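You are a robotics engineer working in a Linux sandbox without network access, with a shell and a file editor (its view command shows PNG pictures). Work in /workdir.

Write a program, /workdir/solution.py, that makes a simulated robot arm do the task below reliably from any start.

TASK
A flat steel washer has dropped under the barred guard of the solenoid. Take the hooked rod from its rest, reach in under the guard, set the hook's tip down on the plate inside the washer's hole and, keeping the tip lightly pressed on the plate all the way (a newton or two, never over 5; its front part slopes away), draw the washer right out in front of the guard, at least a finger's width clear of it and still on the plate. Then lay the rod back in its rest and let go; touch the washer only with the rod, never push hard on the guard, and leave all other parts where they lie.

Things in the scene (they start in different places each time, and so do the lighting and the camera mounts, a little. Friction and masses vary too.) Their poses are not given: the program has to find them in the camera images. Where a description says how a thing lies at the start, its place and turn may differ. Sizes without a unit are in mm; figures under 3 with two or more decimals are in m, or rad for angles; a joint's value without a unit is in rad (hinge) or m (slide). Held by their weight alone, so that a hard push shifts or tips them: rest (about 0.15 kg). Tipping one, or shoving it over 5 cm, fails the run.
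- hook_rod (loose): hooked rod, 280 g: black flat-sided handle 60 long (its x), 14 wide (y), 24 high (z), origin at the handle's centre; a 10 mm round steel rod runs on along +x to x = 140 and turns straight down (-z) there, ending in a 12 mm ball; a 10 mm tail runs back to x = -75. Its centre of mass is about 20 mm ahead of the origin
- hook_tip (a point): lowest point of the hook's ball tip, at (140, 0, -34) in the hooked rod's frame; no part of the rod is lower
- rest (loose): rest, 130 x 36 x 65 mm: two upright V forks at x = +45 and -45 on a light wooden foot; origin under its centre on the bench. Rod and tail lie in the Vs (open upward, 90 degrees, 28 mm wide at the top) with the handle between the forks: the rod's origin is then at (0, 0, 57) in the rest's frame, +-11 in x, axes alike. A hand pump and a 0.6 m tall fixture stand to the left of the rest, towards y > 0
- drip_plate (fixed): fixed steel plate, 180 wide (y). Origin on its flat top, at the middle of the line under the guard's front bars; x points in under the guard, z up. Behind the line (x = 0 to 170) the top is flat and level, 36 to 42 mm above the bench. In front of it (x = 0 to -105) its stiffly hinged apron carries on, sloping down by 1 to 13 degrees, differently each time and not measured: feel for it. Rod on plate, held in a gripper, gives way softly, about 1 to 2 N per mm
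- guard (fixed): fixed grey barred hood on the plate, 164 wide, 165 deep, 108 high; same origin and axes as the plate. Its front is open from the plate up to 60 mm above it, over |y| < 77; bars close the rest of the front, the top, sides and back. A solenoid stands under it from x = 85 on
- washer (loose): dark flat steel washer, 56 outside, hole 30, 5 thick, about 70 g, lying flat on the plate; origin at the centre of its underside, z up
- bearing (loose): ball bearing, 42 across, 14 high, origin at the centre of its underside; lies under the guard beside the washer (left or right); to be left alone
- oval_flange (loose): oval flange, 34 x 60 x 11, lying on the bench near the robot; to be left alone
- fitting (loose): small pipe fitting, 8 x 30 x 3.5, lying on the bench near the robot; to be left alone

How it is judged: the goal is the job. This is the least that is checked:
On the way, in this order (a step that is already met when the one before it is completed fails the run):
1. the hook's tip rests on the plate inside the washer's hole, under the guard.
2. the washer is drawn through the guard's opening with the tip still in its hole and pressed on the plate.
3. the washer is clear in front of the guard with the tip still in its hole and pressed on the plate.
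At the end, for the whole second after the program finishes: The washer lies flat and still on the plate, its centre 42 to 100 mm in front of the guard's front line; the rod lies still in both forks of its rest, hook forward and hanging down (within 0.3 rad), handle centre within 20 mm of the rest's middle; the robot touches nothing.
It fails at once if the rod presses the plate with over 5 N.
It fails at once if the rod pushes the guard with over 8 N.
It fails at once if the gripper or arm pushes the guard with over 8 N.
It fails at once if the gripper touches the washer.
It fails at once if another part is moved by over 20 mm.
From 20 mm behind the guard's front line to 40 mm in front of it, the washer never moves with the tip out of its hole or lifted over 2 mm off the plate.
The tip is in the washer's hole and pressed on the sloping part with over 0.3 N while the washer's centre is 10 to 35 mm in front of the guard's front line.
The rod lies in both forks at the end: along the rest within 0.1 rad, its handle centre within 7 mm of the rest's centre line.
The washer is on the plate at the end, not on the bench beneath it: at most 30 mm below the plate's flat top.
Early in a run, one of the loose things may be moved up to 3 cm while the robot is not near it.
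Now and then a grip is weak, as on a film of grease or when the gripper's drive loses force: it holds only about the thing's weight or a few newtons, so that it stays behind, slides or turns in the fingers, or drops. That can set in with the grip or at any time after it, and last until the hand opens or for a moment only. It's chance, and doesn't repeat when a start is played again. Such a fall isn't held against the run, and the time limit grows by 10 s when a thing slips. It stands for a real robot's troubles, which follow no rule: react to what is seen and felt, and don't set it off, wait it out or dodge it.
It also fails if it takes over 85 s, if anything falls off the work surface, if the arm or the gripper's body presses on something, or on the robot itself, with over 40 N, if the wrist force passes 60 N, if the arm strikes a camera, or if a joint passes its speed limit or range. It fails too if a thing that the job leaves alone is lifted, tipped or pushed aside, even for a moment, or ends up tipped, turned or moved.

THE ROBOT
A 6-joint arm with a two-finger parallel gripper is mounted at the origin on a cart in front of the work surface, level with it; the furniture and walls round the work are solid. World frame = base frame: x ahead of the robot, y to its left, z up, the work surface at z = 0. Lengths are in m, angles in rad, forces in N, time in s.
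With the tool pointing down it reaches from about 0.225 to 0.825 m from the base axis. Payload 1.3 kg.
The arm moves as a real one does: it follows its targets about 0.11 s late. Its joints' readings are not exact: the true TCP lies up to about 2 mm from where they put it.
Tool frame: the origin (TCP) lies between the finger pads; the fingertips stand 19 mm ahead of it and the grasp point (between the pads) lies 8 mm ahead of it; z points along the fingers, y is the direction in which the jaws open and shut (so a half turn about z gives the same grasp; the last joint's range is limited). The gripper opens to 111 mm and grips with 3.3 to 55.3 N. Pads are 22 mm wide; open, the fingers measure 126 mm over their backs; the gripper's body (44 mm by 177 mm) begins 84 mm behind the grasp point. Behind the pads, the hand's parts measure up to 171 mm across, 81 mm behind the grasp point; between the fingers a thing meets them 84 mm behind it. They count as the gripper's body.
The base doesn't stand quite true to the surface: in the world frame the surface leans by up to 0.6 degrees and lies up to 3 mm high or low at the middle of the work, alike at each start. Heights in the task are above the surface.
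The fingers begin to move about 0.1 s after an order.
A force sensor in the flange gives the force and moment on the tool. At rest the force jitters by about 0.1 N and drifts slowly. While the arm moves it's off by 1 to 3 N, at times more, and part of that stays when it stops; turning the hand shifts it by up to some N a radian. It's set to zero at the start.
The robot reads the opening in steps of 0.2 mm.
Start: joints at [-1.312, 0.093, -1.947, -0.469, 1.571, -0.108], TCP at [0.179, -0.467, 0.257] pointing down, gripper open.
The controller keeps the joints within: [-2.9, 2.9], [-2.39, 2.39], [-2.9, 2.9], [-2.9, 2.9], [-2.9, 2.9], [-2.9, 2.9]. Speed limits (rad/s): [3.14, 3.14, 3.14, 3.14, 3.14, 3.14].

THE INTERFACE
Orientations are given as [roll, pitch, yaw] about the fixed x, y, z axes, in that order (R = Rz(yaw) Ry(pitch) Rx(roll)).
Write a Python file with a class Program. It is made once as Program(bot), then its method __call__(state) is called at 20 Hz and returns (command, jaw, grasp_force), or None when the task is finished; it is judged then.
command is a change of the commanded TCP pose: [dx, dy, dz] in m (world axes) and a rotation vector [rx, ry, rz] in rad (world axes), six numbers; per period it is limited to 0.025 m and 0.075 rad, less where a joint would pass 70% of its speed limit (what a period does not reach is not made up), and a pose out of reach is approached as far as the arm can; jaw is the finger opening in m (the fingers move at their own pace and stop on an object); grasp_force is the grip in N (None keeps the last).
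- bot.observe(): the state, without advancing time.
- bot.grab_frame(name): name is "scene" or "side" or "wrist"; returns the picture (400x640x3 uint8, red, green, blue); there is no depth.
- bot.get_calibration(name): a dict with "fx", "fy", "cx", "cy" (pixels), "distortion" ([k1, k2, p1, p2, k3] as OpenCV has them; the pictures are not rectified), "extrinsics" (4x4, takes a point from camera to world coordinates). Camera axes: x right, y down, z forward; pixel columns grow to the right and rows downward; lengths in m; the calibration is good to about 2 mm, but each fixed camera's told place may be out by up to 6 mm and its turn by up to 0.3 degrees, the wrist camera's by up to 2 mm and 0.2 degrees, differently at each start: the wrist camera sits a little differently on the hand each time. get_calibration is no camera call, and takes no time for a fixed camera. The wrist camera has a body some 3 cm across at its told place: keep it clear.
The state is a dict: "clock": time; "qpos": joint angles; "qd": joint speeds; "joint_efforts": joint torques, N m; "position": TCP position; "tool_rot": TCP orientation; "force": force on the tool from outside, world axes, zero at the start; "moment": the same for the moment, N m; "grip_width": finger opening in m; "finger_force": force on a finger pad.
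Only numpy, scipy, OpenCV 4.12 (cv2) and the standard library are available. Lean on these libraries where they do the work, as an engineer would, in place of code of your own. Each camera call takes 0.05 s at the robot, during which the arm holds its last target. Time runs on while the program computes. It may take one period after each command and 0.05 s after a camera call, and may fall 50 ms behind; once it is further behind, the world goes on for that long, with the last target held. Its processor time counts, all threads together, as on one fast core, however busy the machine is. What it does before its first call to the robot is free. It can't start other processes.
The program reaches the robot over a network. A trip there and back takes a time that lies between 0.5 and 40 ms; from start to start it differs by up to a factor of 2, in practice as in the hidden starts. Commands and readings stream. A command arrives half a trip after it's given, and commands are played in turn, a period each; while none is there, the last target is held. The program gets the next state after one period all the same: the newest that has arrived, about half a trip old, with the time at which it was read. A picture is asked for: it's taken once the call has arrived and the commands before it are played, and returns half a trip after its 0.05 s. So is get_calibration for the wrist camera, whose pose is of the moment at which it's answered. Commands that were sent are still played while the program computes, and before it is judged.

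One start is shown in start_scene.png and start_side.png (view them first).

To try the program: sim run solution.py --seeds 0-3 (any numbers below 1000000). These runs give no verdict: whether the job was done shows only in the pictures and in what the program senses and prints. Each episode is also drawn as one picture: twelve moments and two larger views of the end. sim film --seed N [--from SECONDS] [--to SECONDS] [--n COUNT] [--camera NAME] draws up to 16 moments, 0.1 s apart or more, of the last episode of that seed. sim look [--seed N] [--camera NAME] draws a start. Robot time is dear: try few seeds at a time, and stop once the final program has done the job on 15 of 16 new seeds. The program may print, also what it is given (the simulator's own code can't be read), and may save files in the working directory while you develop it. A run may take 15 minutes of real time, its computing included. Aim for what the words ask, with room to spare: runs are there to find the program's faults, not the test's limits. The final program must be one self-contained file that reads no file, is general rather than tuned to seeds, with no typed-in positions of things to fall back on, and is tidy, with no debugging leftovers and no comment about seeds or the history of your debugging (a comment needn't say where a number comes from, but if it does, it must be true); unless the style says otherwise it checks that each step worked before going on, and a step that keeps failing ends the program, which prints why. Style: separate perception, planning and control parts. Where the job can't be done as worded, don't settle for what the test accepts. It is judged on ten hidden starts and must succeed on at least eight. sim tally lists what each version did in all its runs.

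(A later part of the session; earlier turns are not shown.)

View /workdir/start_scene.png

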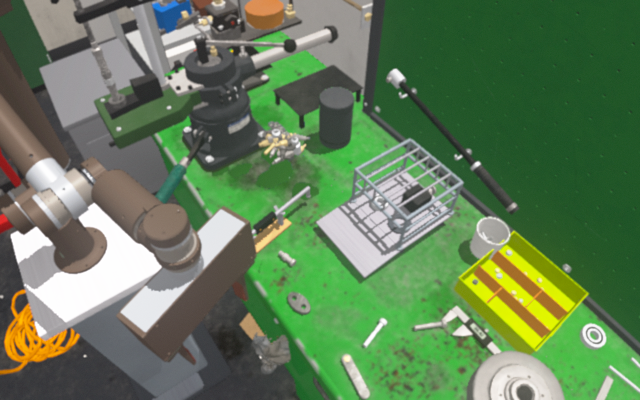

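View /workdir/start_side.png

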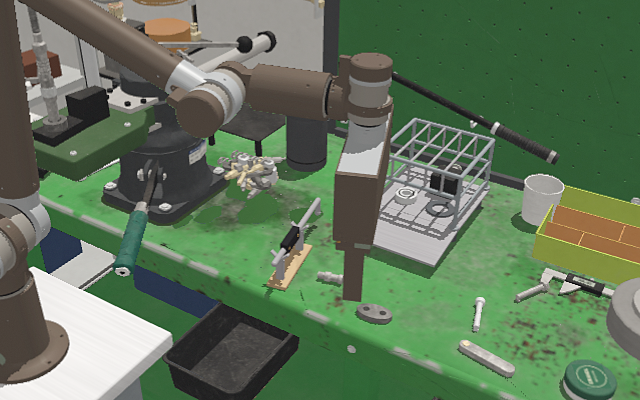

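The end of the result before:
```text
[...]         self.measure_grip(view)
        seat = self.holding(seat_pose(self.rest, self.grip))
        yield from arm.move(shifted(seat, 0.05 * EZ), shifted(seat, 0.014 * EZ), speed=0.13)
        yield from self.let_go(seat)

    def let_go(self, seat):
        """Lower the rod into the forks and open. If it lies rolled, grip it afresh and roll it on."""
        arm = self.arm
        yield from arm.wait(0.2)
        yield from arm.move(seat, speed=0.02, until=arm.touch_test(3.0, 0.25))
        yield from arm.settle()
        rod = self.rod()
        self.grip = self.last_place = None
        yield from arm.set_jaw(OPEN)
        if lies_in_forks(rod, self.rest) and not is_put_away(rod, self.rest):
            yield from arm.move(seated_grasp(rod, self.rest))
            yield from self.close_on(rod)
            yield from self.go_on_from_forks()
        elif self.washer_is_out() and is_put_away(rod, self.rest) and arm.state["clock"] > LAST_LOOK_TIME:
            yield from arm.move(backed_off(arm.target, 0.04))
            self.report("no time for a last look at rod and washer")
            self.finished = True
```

```bash
cd /workdir && sim run solution.py --seeds 104-107
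```

```text
seed 104: ran (47.63 s, 1.03 s of it while the program computed)
  peaks (forces smoothed over 0.04 s; joint_speed as a share of its limit): {'wrist_N': 3.9, 'joint_speed': 0.26}
  printed:
     32.2 s  drawn with 1.3 to 1.9 N on the tip, down a slope of 10.5 degrees
     46.2 s  done: the washer's centre is 66 mm in front of the guard, and the rod is in its rest
seed 105: ran (46.12 s, 0.64 s of it while the program computed)
  peaks (forces smoothed over 0.04 s; joint_speed as a share of its limit): {'wrist_N': 3.97, 'joint_speed': 0.24}
  printed:
     31.5 s  drawn with 1.3 to 1.9 N on the tip, down a slope of 8.5 degrees
     44.7 s  done: the washer's centre is 66 mm in front of the guard, and the rod is in its rest
seed 106: ran (44.93 s, 0.62 s of it while the program computed)
  peaks (forces smoothed over 0.04 s; joint_speed as a share of its limit): {'wrist_N': 4.17, 'joint_speed': 0.23}
  printed:
     30.1 s  drawn with 1.3 to 1.9 N on the tip, down a slope of 2.7 degrees
     43.5 s  done: the washer's centre is 66 mm in front of the guard, and the rod is in its rest
seed 107: ran (44.96 s, 0.95 s of it while the program computed)
  peaks (forces smoothed over 0.04 s; joint_speed as a share of its limit): {'wrist_N': 4.21, 'joint_speed': 0.21}
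  printed:
     30.1 s  drawn with 1.2 to 1.8 N on the tip, down a slope of 7.7 degrees
     43.5 s  done: the washer's centre is 65 mm in front of the guard, and the rod is in its rest
seed 104 drawn, picture: /workdir/pics/film_34_104.png
seed 105 drawn, picture: /workdir/pics/film_34_105.png
seed 106 drawn, picture: /workdir/pics/film_34_106.png
seed 107 drawn, picture: /workdir/pics/film_34_107.png
4 run
```

```bash
cd /workdir && sim run solution.py --seeds 108-111
```

```text
seed 108: ran (44.17 s, 0.72 s of it while the program computed)
  peaks (forces smoothed over 0.04 s; joint_speed as a share of its limit): {'wrist_N': 4.05, 'joint_speed': 0.23}
  printed:
     29.7 s  drawn with 1.3 to 1.8 N on the tip, down a slope of 4.5 degrees
     42.7 s  done: the washer's centre is 66 mm in front of the guard, and the rod is in its rest
seed 109: ran (40.8 s, 0.41 s of it while the program computed)
  peaks (forces smoothed over 0.04 s; joint_speed as a share of its limit): {'wrist_N': 3.77, 'joint_speed': 0.33}
  printed:
     39.4 s  giving up: the washer will not lie still on the 10.2 degree apron; the tip stays in it so that it does not slide off
seed 110: ran (81.75 s, 0.86 s of it while the program computed)
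  peaks (forces smoothed over 0.04 s; joint_speed as a share of its limit): {'wrist_N': 4.54, 'joint_speed': 0.24}
  printed:
     26.8 s  drawn with 1.3 to 1.9 N on the tip, down a slope of 12.0 degrees
     29.1 s  the washer has not come out with the hook
     43.8 s  the washer is not to be seen on the plate
     62.5 s  the hook meets something on its way in
     79.7 s  the washer does not match the pictures (32% of its outline)
     80.0 s  the washer does not match the pictures (31% of its outline)
     80.3 s  the washer does not match the pictures (26% of its outline)
     80.3 s  giving up: the steps keep failing
seed 111: ran (45.35 s, 0.62 s of it while the program computed)
  peaks (forces smoothed over 0.04 s; joint_speed as a share of its limit): {'wrist_N': 4.12, 'joint_speed': 0.22}
  printed:
     30.6 s  drawn with 1.3 to 1.9 N on the tip, down a slope of 6.3 degrees
     43.9 s  done: the washer's centre is 66 mm in front of the guard, and the rod is in its rest
seed 108 drawn, picture: /workdir/pics/film_38_108.png
seed 109 drawn, picture: /workdir/pics/film_38_109.png
seed 110 drawn, picture: /workdir/pics/film_38_110.png
seed 111 drawn, picture: /workdir/pics/film_38_111.png
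4 run
```

View /workdir/pics/film_38_109.png

View /workdir/pics/film_38_110.png

```bash
cd /workdir && cat src/d_ctrl.py src/z_dev.py; cat src/c_plan.py; grep -n "def find_washer" -B3 -A70 src/b_perc.py
```

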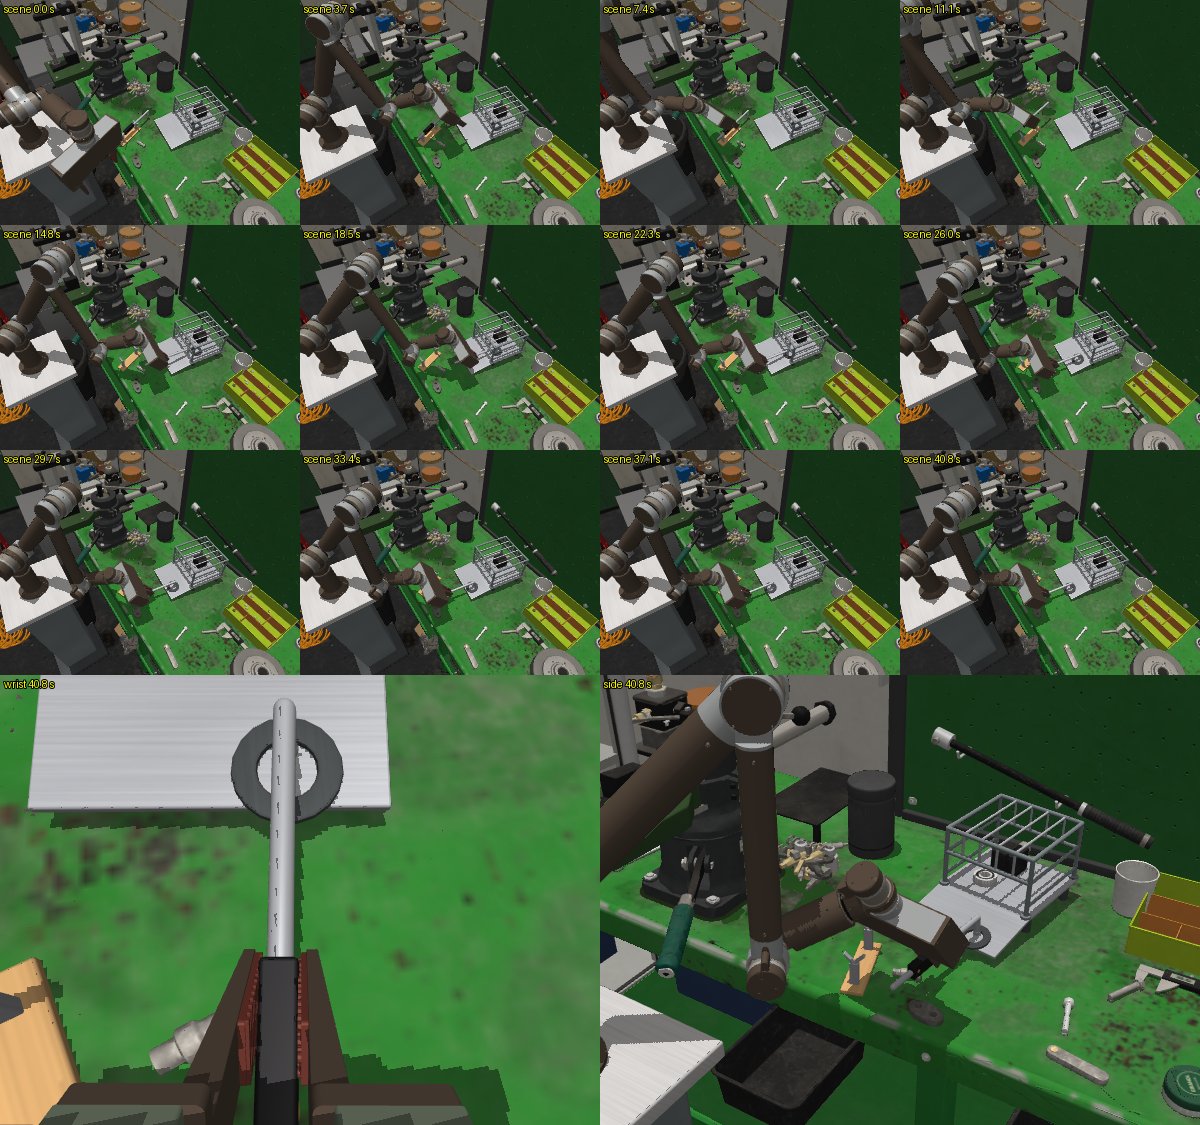

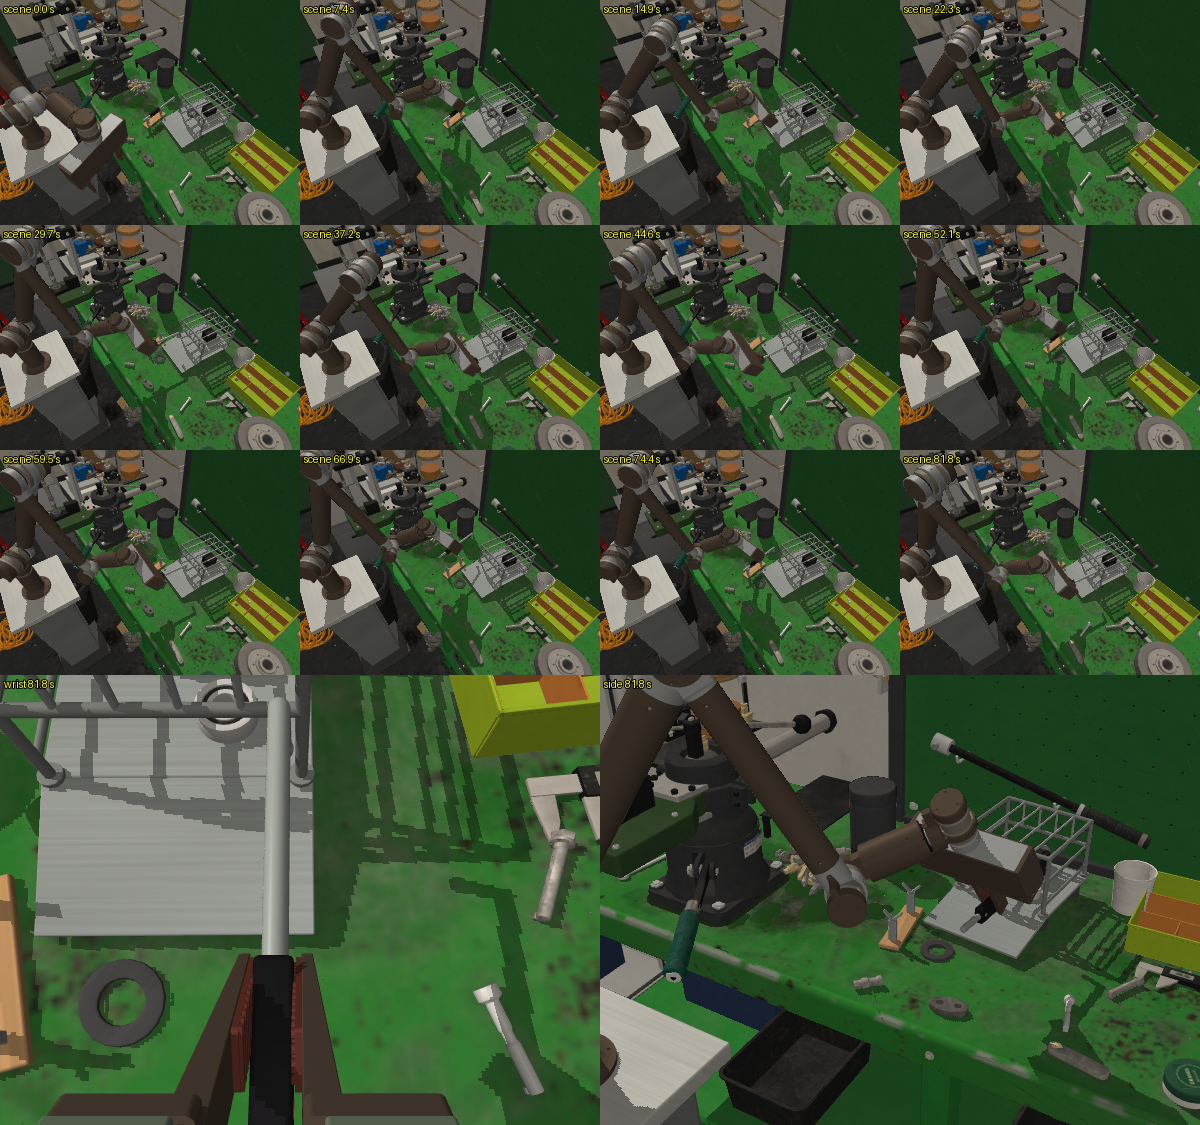

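```text
# ======================================================================================
# Control
# ======================================================================================
PERIOD = 0.05
OPEN, WIDE_OPEN, GRIP_FORCE = 0.042, 0.110, 50.0
PRESS = 1.5             # tip force on the plate
PRESS_P, PRESS_I = 0.0008, 0.0010       # m, and m/s, of tip height for each N of force error
TIP_GIVE = 0.0003       # m for each N, between the joints' readings and the tip
SENSOR = np.array([0.0, 0.0, -0.18])    # the point of the tool that the moment refers to
DRAW_SPEED = 0.014


def jacobian(q, point):
    """Twist (velocity of a point on the tool, then spin) for a unit speed of each joint."""
    base = pose((0, 0, 0.206), q[0])
    shoulder = base @ pose((0, 0.0537, 0), pitch=q[1])
    elbow = shoulder @ pose((0, 0, 0.4106), pitch=-q[2])
    wrist = elbow @ pose((0, 0, 0.3373), pitch=q[3])
    flange = wrist @ pose((0, 0, 0.1582), q[4] - np.pi / 2)
    joints = ((base, EZ), (shoulder, EY), (elbow, -EY), (wrist, EY), (flange, EZ), (flange, EX))
    axes = np.array([T[:3, :3] @ axis for T, axis in joints])
    arms = point - np.array([T[:3, 3] for T, _ in joints])
    return np.vstack([np.cross(axes, arms).T, axes.T])


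class Arm:
    """Keeps the commanded pose. Its motions are generators of one command per period."""

    def __init__(self, state):
        self.wrenches = deque(maxlen=8)
        self.update(state)
        self.target = self.hand.copy()
        self.jaw = state["grip_width"]

    def update(self, state):
        self.state = state
        roll, pitch, yaw = state["tool_rot"]
        self.hand = pose(state["position"], yaw, pitch, roll)
        self.wrenches.append(np.array([state["force"], state["moment"]]))

    def wrench(self, samples):
        """Mean force and moment of the last few readings."""
        return np.mean(list(self.wrenches)[-samples:], axis=0)

    def touch_test(self, force, moment):
        """A test for whether the force or the moment has since changed by more than so much."""
        before = self.wrench(4)
        return lambda: np.any(np.linalg.norm(self.wrench(3) - before, axis=1) > (force, moment))

    def step_to(self, target):
        command = np.concatenate([target[:3, 3] - self.target[:3, 3], turn_between(self.target, target)])
        self.target = target
        return command

    def step_by(self, shift, turn, about):
        """Command for a shift of a point on the tool and a turn about that point."""
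        T = np.eye(4)
        T[:3, :3] = Rotation.from_rotvec(turn).as_matrix()
        return self.step_to(pose(about + shift) @ T @ pose(-about) @ self.target)

    def wait(self, seconds):
        for _ in range(round(seconds / PERIOD)):
            yield np.zeros(6)

    def settle(self, limit=0.012, longest=1.2):
        """Wait until the joints have all but stopped, and check that the hand has arrived."""
        yield from self.wait(0.2)
        for _ in range(round(longest / PERIOD)):
            if np.abs(self.state["qd"]).max() < limit:
                break
            yield np.zeros(6)
        if (np.linalg.norm((self.target - self.hand)[:3, 3]) > 0.012
                or np.linalg.norm(turn_between(self.target, self.hand)) > 0.06):
            self.target = self.hand.copy()
            raise StepFailed("the arm has not reached its target")

    def synchronise(self):
        """At a standstill the arm is at its commanded pose: take that pose from the readings."""
        yield from self.settle(0.003)
        self.target = self.hand.copy()

    def move(self, *waypoints, speed=0.18, until=None):
        """Pass smoothly through waypoints, rounding the corners. True if until() ended it."""
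        start, legs, begin, last = self.target, [], 0.0, self.target
        for T in waypoints:
            shift, turn = T[:3, 3] - last[:3, 3], turn_between(last, T)
            distance, angle = np.linalg.norm(shift), np.linalg.norm(turn)
            if distance < 0.001 and angle < 0.005:
                continue
            duration = 0.35 + max(distance / speed, angle / 0.85)
            if legs:
                begin -= 0.35 * min(duration, legs[-1][1])
            legs.append((begin, duration, shift, turn))
            begin, last = begin + duration, T
        for t in np.arange(1, np.ceil(begin / PERIOD) + 1) * PERIOD:
            if until is not None and until():
                return True
            T = start.copy()
            for leg_begin, duration, shift, turn in legs:
                share = 0.5 - 0.5 * np.cos(np.pi * np.clip((t - leg_begin) / duration, 0, 1))
                T[:3, 3] += share * shift
                T[:3, :3] = Rotation.from_rotvec(share * turn).as_matrix() @ T[:3, :3]
            yield self.step_to(T)
        return False

    def set_jaw(self, width):
        """Move the fingers and wait until they have stopped."""
        self.jaw = width
        yield from self.wait(0.25)
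        widths = deque(maxlen=3)
        for _ in range(40):
            widths.append(self.state["grip_width"])
            if len(widths) == 3 and np.ptp(widths) < 0.0003:
                return
            yield np.zeros(6)


class TipControl:
    """Moves the hook's tip on the plate by feel. Positions are in the plate's frame.

    The tip force is read from the moment, which motion disturbs far less than the force.
    A joint that reverses sticks for some mrad, which is several N at the tip; so each joint
    is only ever turned one way, and the rod's pitch gives way to allow that.
    """

    WEIGHTS = np.array([1.0, 1.0, 3.0, 0.04, 0.01, 0.04])
    DRAG = 0.2          # the usual friction of the tip, which adds to the moment

    def __init__(self, arm, plate, grip):
        self.arm, self.plate = arm, plate
        self.axes = plate.frame[:3, :3]
        self.tip_in_hand = apply(grip, ROD_TIP)
        self.attitude = arm.target.copy()
        self.bias = arm.wrench(6)
        reach = arm.hand[:3, :3] @ (self.tip_in_hand - SENSOR) @ self.axes
        self.lever = reach[0] - self.DRAG * reach[2]
        self.level = 0.0                      # felt height of the plate over its seen height
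        self.felt = []                        # (x, height) of points felt on the apron
        self.presses = []                     # the tip force, all along the draw
        self.last_error = 0.0
        forwards = np.linalg.solve(self.jacobian(), [-1, 0, 0, 0, -3, 0]) > 0
        self.bounds = (np.where(forwards, 0.0, -np.inf), np.where(forwards, np.inf, 0.0))

    def jacobian(self):
        J = jacobian(self.arm.state["qpos"], apply(self.arm.hand, self.tip_in_hand))
        return np.kron(np.eye(2), self.axes.T) @ J

    def tip(self):
        return self.plate.local(apply(self.arm.hand, self.tip_in_hand))

    def goal(self):
        return self.plate.local(apply(self.arm.target, self.tip_in_hand))

    def gap(self):
        x, _, z = self.tip()
        return z - self.level - self.plate.height(x)

    def load(self, samples):
        return (self.arm.wrench(samples) - self.bias) @ self.axes

    def press(self, samples=1):
        return -self.load(samples)[1, 1] / self.lever

    def press_correction(self):
        """Upward speed of the tip that brings the force to its set value."""
        error = self.press(2) - PRESS
        change, self.last_error = error - self.last_error, error
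        return PRESS_P * change / PERIOD + PRESS_I * error

    def felt_slope(self):
        """The apron's grade: as seen at first, then more and more as felt."""
        x, _, z = self.tip()
        if x < -0.003 and self.press() > 0.5:
            self.felt.append((x, z + TIP_GIVE * self.press()))
        dx, dz = (self.felt - np.mean(self.felt, axis=0)).T if self.felt else np.zeros((2, 1))
        return np.clip((dx @ dz + 3e-5 * np.tan(self.plate.slope)) / (dx @ dx + 3e-5), 0.0, 0.26)

    def step(self, velocity):
        spin = 0.3 * turn_between(self.arm.target, self.attitude) @ self.axes
        J = self.jacobian()
        wanted = 1e3 * self.WEIGHTS * np.concatenate([velocity, spin])
        rates = lsq_linear(self.WEIGHTS[:, None] * J, wanted, self.bounds, method="bvls").x / 1e3
        shift, turn = (J @ rates * PERIOD).reshape(2, 3) @ self.axes.T
        return self.arm.step_by(shift, turn, apply(self.arm.target, self.tip_in_hand))

    def touch_down(self, x):
        """Lower the tip, running in to x, until it presses the plate; return the height's error."""
        while self.press(2) < 0.45:
            if self.plate.height(x) - self.goal()[2] > 0.009:
                raise Slipped("the tip finds no hold on the plate")
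            run = np.clip(2.0 * (x - self.goal()[0]), -0.008, -0.0008)
            yield self.step((run, 0.0, -np.interp(self.gap(), (0.003, 0.007), (0.004, 0.009))))
        self.last_error = self.press(2) - PRESS
        for _ in range(round(2.5 / PERIOD)):
            if self.press(3) > 0.8 * PRESS:
                self.level = self.gap()
                return self.level
            yield self.step((-0.001, 0.0, self.press_correction()))
        raise Slipped("the rod gives way in the fingers")

    def draw(self, x_end, y, top_speed=DRAW_SPEED):
        """Drag the pressed tip out to x_end, steering on to the line y; halt while it is not pressed."""
        speed, firm_at = 0.0, self.gap()
        for _ in range(round(25 / PERIOD)):
            goal, press = self.goal(), self.press(2)
            self.presses.append(press)
            if goal[0] <= x_end:
                return
            if press > 0.7:
                firm_at = self.gap()
            if self.gap() < max(firm_at - 0.003, -0.010):
                raise Slipped("the rod gives way in the fingers")
            if np.linalg.norm(self.load(5)[0, :2]) > 4.5:
                raise StepFailed("the washer is caught on something")
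            wanted = top_speed * np.interp(press, (0.5, 1.0, 2.4, 3.2), (0.0, 1.0, 1.0, 0.1))
            wanted *= min(np.interp(abs(goal[0] + 0.002), (0.004, 0.012), (0.6, 1.0)),
                          np.interp(goal[0] - x_end, (0.0, 0.005), (0.3, 1.0)))
            speed = min(wanted, speed + 0.02 * PERIOD)
            grade = self.felt_slope() * np.interp(goal[0], (-0.003, 0.002), (1.0, 0.0))
            sideways = np.clip((y - goal[1]) / 0.008, -0.5, 0.5)
            yield self.step((-speed, sideways * speed, self.press_correction() - grade * speed))
        raise StepFailed("the draw does not get on")

    def hold(self, seconds):
        """Keep the tip pressed where it is."""
        for _ in range(round(seconds / PERIOD)):
            yield self.step((0.0, 0.0, self.press_correction()))

    def lift(self):
        """Raise the tip to hover height, square to the surface so as not to nudge the washer."""
        grade = self.felt_slope() if self.goal()[0] < 0 else 0.0
        for _ in range(round(HOVER / 0.02 / PERIOD)):
            yield self.step((-0.02 * grade, 0.0, 0.02))



import pickle, os
np.set_printoptions(precision=4,suppress=True)
_fo=fit_outline
def fit_outline(*a,**k):
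    r=_fo(*a,**k);NOTES.append(('fit',r.params,round(float(r.support),2)));return r
_sr=search_ring
def search_ring(*a,**k):
    r=_sr(*a,**k);NOTES.append(('ring',r));return r
_se=search
def search(*a,**k):
    r=_se(*a,**k);NOTES.append(('search',r));return r
CLK=[0];NOTES=[];TIP=[]
_st=TipControl.step
def _step(s,v):
    TIP.append(np.r_[s.arm.state['clock'],s.tip(),s.goal(),s.load(1)[0,0],s.press(),s.load(1)[0,2],s.gap(),v]);return _st(s,v)
TipControl.step=_step
def _wrap(name,fmt):
    f=globals()[name]
    def g(*a,**k):
        r=f(*a,**k);NOTES.append(name+' '+fmt(r,a)+' @%.1f'%CLK[0]);return r
    globals()[name]=g
_T=lambda r,a:'%s %s'%(r[:3,3],angles_of(r))
_wrap('find_plate',lambda r,a:_T(r.frame,a)+' slope %.3f'%r.slope)
for _n in('find_rest','find_seated_rod','find_loose_rod'):_wrap(_n,_T)
for _n in('find_washer','find_bearing','find_handle'):_wrap(_n,lambda r,a:str(r))
_wrap('find_held_rod',lambda r,a:str(r[1])+' dtip %s dh %s'%tuple(((apply(inverse(a[2])@r[0],[ROD_TIP,[0,0,0]])-[ROD_TIP,[0,0,0]])*1e3).round(1)))
_hm=HandleMark.has_moved
def _h(s,v):
    NOTES.append('handle_fr %.2f'%np.median(np.linalg.norm(s.edge(v)-s.pixels,axis=1)));return _hm(s,v)
HandleMark.has_moved=_h
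class Rec:
    def __init__(s,bot): s.b=bot;s.shots=[]
    def observe(s): return s.b.observe()
    def grab_frame(s,n): s.im=s.b.grab_frame(n);return s.im
    def get_calibration(s,n):
        c=s.b.get_calibration(n);s.shots.append((n,s.im,c,s.b.observe()));return c
_P=Program
class Program(_P):
    def __init__(s,bot):
        s.log=[];s.rep=[];super().__init__(Rec(bot))
    def report(s,t):
        NOTES.append(str(t));super().report(t)
    def __call__(s,st):
        CLK[0]=st['clock']
        try: r=super().__call__(st)
        except Exception:
            import traceback;print(traceback.format_exc());r=None
        s.log.append(dict(st,target=s.arm.target,grip=s.grip))
        if r is None or (st['clock']>84 and len(s.log)%40==0):
            if not hasattr(s,'fn'):
                s.fn='/workdir/d/r_%d.pkl'%int(abs(s.bot.shots[0][2]['fx'])*1e3+abs(s.bot.shots[0][2]['extrinsics'][0,3])*1e7)
            pickle.dump(dict(shots=s.bot.shots,log=s.log,notes=[tuple(n) if not isinstance(n,str) else n for n in NOTES],tip=np.array(TIP),plate=s.plate and tuple(s.plate),rest=s.rest),open(s.fn,'wb'))
            if r is None: print(s.fn);s.summary()
        return r
    def summary(s):
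        T=np.array(TIP);print('plate',s.plate.frame[:3,3],'%.2f %.3f'%(heading(s.plate.frame),s.plate.slope),'rest',s.rest[:3,3],'%.2f'%heading(s.rest))
        print([n[5:] for n in NOTES if isinstance(n,str) and n.startswith(('find_washer','find_bear'))])
        print([n[9:] for n in NOTES if isinstance(n,str) and n.startswith(('find_held','handle_fr'))])
        print('support',[n[2] for n in NOTES if n[0]=='fit'][:6],[n[5:] for n in NOTES if isinstance(n,str) and n.startswith(('find_seated','find_loose'))])
        if len(T):
            k=(T[:,11]<-.003)&(np.abs(T[:,10])<.01)&(np.cumsum(T[:,8]>1.2)>0)
            if k.any():
                a=k&(T[:,1]<-.005);print('press %.2f..%.2f max %.2f  Fz mean %.2f'%(T[k,8].min(),T[k,8].max(),T[:,8].max(),T[k,9].mean()),'level %.1f'%(T[k,3][0]*1e3),'slope',np.polyfit(T[a,1],T[a,3],1)[0] if a.sum()>5 else None)
# ======================================================================================
# Planning
# ======================================================================================
TILT = 0.58             # the fingers lean forward, so that the wrist camera sees the hook
MAX_TILT = 0.70         # any more, and the wrist comes near the pump's handle
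HOVER = 0.012           # the tip's height under the guard: over the washer, below the lintel
RUN_IN = 0.005          # the tip comes down into the hole from this far behind its centre
ENTRY_X = -0.030        # from here outwards the hook is free to rise
WASHER_GOAL_X = -0.064  # clear of the guard by about 30 mm, and still wholly on the apron
WASHER_OUT_X = -0.054   # clear of the guard by a finger's width
WASHER_LAST_X = -0.080  # it is not let down the apron beyond this
SLIDING_GRADE = 0.10    # on an apron steeper than this, it may slide by itself
HOLE_PLAY = HOLE_RADIUS - BALL_RADIUS
CARRY_HEIGHT = 0.125    # of the rod's axis over the bench: the tip passes over forks and plate
# How far the hand may roll at the rest. The pump is on the left (< 0), the guard on the right;
# with the fingers leaning forward the hand keeps further from the guard, but nearer the pump.
LEAN, TILTED_LEAN = (-0.55, 0.70), (0.0, 0.90)


def hand_pose(frame, offset, tilt=TILT):
    """Hand with its grasp point at an offset in a frame, fingers down and leaning along x."""
    return frame @ pose(offset, pitch=-tilt, roll=np.pi) @ pose(-GRASP_POINT)


def backed_off(hand, distance):
    """Hand pose drawn back from a grasp: upwards, in the plane of the pads."""
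    across = hand[:3, 1]
    return shifted(hand, distance * unit(EZ - across * across[2]))


def at_height(T, z):
    return shifted(T, (z - T[2, 3]) * EZ)


def plate_viewpoints(frame):
    return [hand_pose(frame, (-0.135, -0.045, 0.150)), hand_pose(frame, (-0.110, 0.040, 0.095))]


def rest_viewpoints(rest):
    return [hand_pose(rest, (-0.035, -0.050, 0.160)), hand_pose(rest, (-0.005, 0.0, 0.130))]


def floor_viewpoints(place):
    """Views of a rod that lies near a place, from both sides and from above."""
    frame = pose((place[0], place[1], 0.0))
    return [hand_pose(frame, (-0.025, -0.055, 0.200), 0.42), hand_pose(frame, (-0.050, 0.040, 0.190), 0.48)]


def lies_in_forks(rod, rest):
    relative = inverse(rest) @ rod
    _, pitch, yaw = angles_of(relative)
    offset = np.abs(relative[:3, 3] - ROD_SEAT * EZ)
    return bool(np.all(offset < (0.015, 0.005, 0.006)) and abs(yaw) < 0.06 and abs(pitch) < 0.06)


def is_put_away(rod, rest):
    return lies_in_forks(rod, rest) and abs(angles_of(rod)[0]) < 0.18


def seated_grasp(rod, rest):
    """Grip a rod in the forks square to its handle, as near the balance point as there is room."""
    roll = angles_of(rod)[0]
    if -0.25 < roll < TILTED_LEAN[1] + 0.3:
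        tilt, lean = TILT, np.clip(roll, *TILTED_LEAN) if roll > 0.1 else 0.0
    else:
        square = roll + np.pi / 2 * np.arange(-2, 3)
        usable = square[(square > LEAN[0] - 0.35) & (square < LEAN[1] + 0.35)]
        tilt, lean = 0.0, np.clip(usable.min() if roll < 0 else usable.max(), *LEAN)
    room = FORK_INNER_X - apply(inverse(rest), rod[:3, 3])[0]
    offset = (min(ROD_BALANCE_X - 0.001, room - 0.019), 0.0, -0.001)
    return hand_pose(rod @ pose(roll=lean - roll), offset, tilt)


def loose_grasp(rod, plate, bench_z):
    """Grip a fallen rod's handle from above, with the fingertips just clear of what it lies on."""
    roll, pitch, yaw = angles_of(rod)
    if abs(yaw) > 1.9:
        raise Impossible("the fallen rod points back at the robot, beyond the wrist's range")
    lean = np.clip((roll + np.pi / 4) % (np.pi / 2) - np.pi / 4, -0.55, 0.55)
    hand = hand_pose(rod @ pose(roll=lean - roll), (ROD_BALANCE_X - 0.003, 0.0, 0.002), 0.1 + pitch)
    corners = apply(hand, [(x, y, 0.019) for x in (-0.011, 0.011) for y in (-0.028, 0.028)])
    x, y, z = plate.local(corners).T
    over_plate = (x > -APRON_LENGTH) & (np.abs(y) < PLATE_HALF_WIDTH)
    clearance = np.where(over_plate, z - plate.height(x), corners[:, 2] - bench_z).min()
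    return hand @ pose(-np.clip(0.003 - clearance, 0.0, 0.008) * EZ)


def closed_grip(rod, hand, width):
    """The rod's pose in the hand. If the opening is a side of the handle, the pads have squared it."""
    misfit = grip_roll(inverse(hand) @ rod)
    if np.abs(width - 2 * HANDLE_HALF[1:]).min() < 0.001:
        rod = rod @ pose(roll=round(misfit / (np.pi / 2)) * np.pi / 2 - misfit)
    return inverse(hand) @ rod


def grip_roll(grip):
    """How far the rod is rolled when the jaws are level and the fingers point down."""
    left = -grip[1, :3]
    return np.arctan2(-left[2], left[1])


def is_working_grip(grip):
    """Is the rod held hook down, with the hook where the wrist camera sees it?"""
    usual = inverse(hand_pose(pose(), (0, 0, 0)))
    return np.linalg.norm(turn_between(grip, usual)) < 0.15


def seat_pose(rest, grip, lift=0.0):
    """The held rod in the rest, or above it, as near level and hook down as the hand can lean."""
    roll = grip_roll(grip)
    droop = max(0.0, np.arcsin(grip[2, 0]) - MAX_TILT)
    setback = np.clip(FORK_INNER_X - 0.022 - apply(inverse(grip), GRASP_POINT)[0], -0.007, 0.0)
    on_front_fork = rest @ pose((FORK_INNER_X + setback, 0.0, ROD_SEAT + lift), pitch=droop)
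    return on_front_fork @ pose(-FORK_INNER_X * EX, roll=roll + np.clip(-roll, *LEAN))


def is_over_rest(rod, rest):
    return np.linalg.norm((rod - rest)[:2, 3]) < 0.03


def rod_at_tip(plate, x, y, height, yaw=0.0):
    """Level rod, pointing in under the guard, with its tip at a height over the plate."""
    return plate.frame @ pose((x, y, plate.height(x) + height), yaw) @ pose(-ROD_TIP)


def draw_heading(plate, rest, y):
    """The least turn of the rod about its tip that keeps handle and fingers clear of the rest."""
    forks = plate.local(apply(rest, [(-0.05, 0, 0), (0.05, 0, 0)]))
    behind_tip = np.maximum(WASHER_GOAL_X - HOLE_PLAY - forks[:, 0], 0.05)
    needed = (0.052 - (forks[:, 1] - y)) / behind_tip
    return np.arctan(np.clip(needed[behind_tip < 0.24].max(initial=0.0), 0.0, 0.3))


def washer_viewpoint(plate, washer, bearing):
    """Rod pose from which the camera sees washer and bearing past the rod."""
    side = 1.0 if bearing is None or washer[0] < 0 else np.sign(washer[1] - bearing[1])
    return rod_at_tip(plate, min(washer[0], ENTRY_X), washer[1] + 0.035 * side, 0.075)


def short_of_guard(plate, hand, grip):
    """The hand pose, drawn back if need be so that the hook is in front of the guard."""
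    beyond = plate.local(apply(hand @ grip, ROD_BEND))[0] - ENTRY_X
    return shifted(hand, -max(beyond, 0.0) * plate.frame[:3, 0])


def route(plate, grip, start, goal):
    """Waypoints that carry the rod round the guard's front corner."""
    return short_of_guard(plate, start, grip), short_of_guard(plate, goal, grip), goal


def is_under_guard(plate, rod):
    x, y, z = plate.local(apply(rod, ROD_BEND))
    return x > ENTRY_X + 0.01 and abs(y) < PLATE_HALF_WIDTH and z < FRAME_Z


def draw_line(washer, bearing):
    """The y along which the washer is drawn: clear of the posts, and away from the bearing."""
    y = washer[1]
    if bearing is not None and bearing[0] < washer[0] + 0.02 and abs(y - bearing[1]) > WASHER_RADIUS:
        gap = abs(y - bearing[1]) - WASHER_RADIUS - BEARING_RADIUS
        y += np.sign(y - bearing[1]) * max(0.0, 0.007 - gap)
    limit = OPENING_HALF_WIDTH - WASHER_RADIUS - 0.008
    return np.clip(y, -limit, limit)


444-    return np.array([gx[j + k, i + k], gy[j + k, i + k]]), top
445-
446-
447:def find_washer(views, plate):
448-    """The washer's centre (x, y) in the plate's frame."""
449-    views = [view.without(plate.frame, guard_bars()) for view in views]
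450-    xy, contrast = search_ring(views, plate, 0.003, (0.0, HOLE_RADIUS, WASHER_RADIUS, 0.036), (-0.1, 0.085))
451-    if contrast < 0.15:
452-        raise StepFailed("the washer is not to be seen on the plate")
453-    fit = fit_outline(views, lambda p: surface_frame(plate, p), washer_outline, xy, [0.004, 0.004], (5, 3, 2))
454-    return checked(fit, 0.35, "the washer")
455-
456-
457-def find_bearing(views, plate):
458-    """The bearing's centre in the plate's frame, by its dark seal; None if it does not show."""
459-    views = [view.without(plate.frame, guard_bars()) for view in views]
460-    xy, contrast = search_ring(views, plate, BEARING_HEIGHT, (0.008, 0.0135, 0.016, 0.021), (0.0, 0.085))
461-    return xy if contrast > 0.3 else None
462-
463-
464-def find_held_rod(view, hand, grip):
465-    """The rod's pose in the hand, and whether its end showed clearly.
466-
467-    Between flat pads it can only slide in their plane and turn about the jaws' axis.
468-    """
469-    def placed(p):
470-        return hand @ pose(GRASP_POINT + p[:3], roll=p[3], pitch=p[4]) @ pose(-GRASP_POINT) @ grip
471-
472-    turns = np.arange(-1.1, 0.6, 0.01)
473-    axis = np.outer([0.130, 0.135, 0.140, 0.149, 0.151, 0.153], EX)
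474-    no_steel = np.maximum(view.materials["bench"], view.materials["black"])
475-    beyond = view.sample(no_steel, [apply(placed([0, 0, 0, 0, t]), axis) for t in turns])
476-    ends_here = beyond[:, 3:].mean(axis=1) - beyond[:, :3].mean(axis=1)
477-    clear = ends_here.max() > 0.7
478-    turn = turns[np.argmax(ends_here - 0.3 * np.abs(turns))] if clear else 0.0
479-    fit = fit_outline([view], placed, rod_outline, [0, 0, 0, 0, turn], [0.002, 0.001, 0.002, 0.01, 0.1],
480-                      (12, 7, 4, 3, 3))
481-    return inverse(hand) @ placed(checked(fit, 0.45, "the rod in the hand")), clear
482-
483-
484-class HandleMark:
485-    """Where the handle's front edge lay in the wrist picture when the mark was made."""
486-
487-    def __init__(self, view, rod):
488-        self.rod_in_camera = inverse(view.frame) @ rod
489-        eye = apply(inverse(rod), view.eye)
490-        facing = 1 + np.argmax(np.abs(eye[1:]))
491-        middle, along = HANDLE_HALF * (EX + np.sign(eye[facing]) * np.eye(3)[facing]), np.eye(3)[3 - facing]
492-        self.rows = straight_edge(middle - 0.003 * along, middle + 0.003 * along, EX, STEEL, 7)
493-        self.pixels = self.edge(view)
494-
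495-    def edge(self, view):
496-        return find_edges(view, view.frame @ self.rod_in_camera, self.rows, 14)[0]
497-
498-    def has_moved(self, view):
499-        return np.median(np.linalg.norm(self.edge(view) - self.pixels, axis=1)) > 0.7
500-
501-
```

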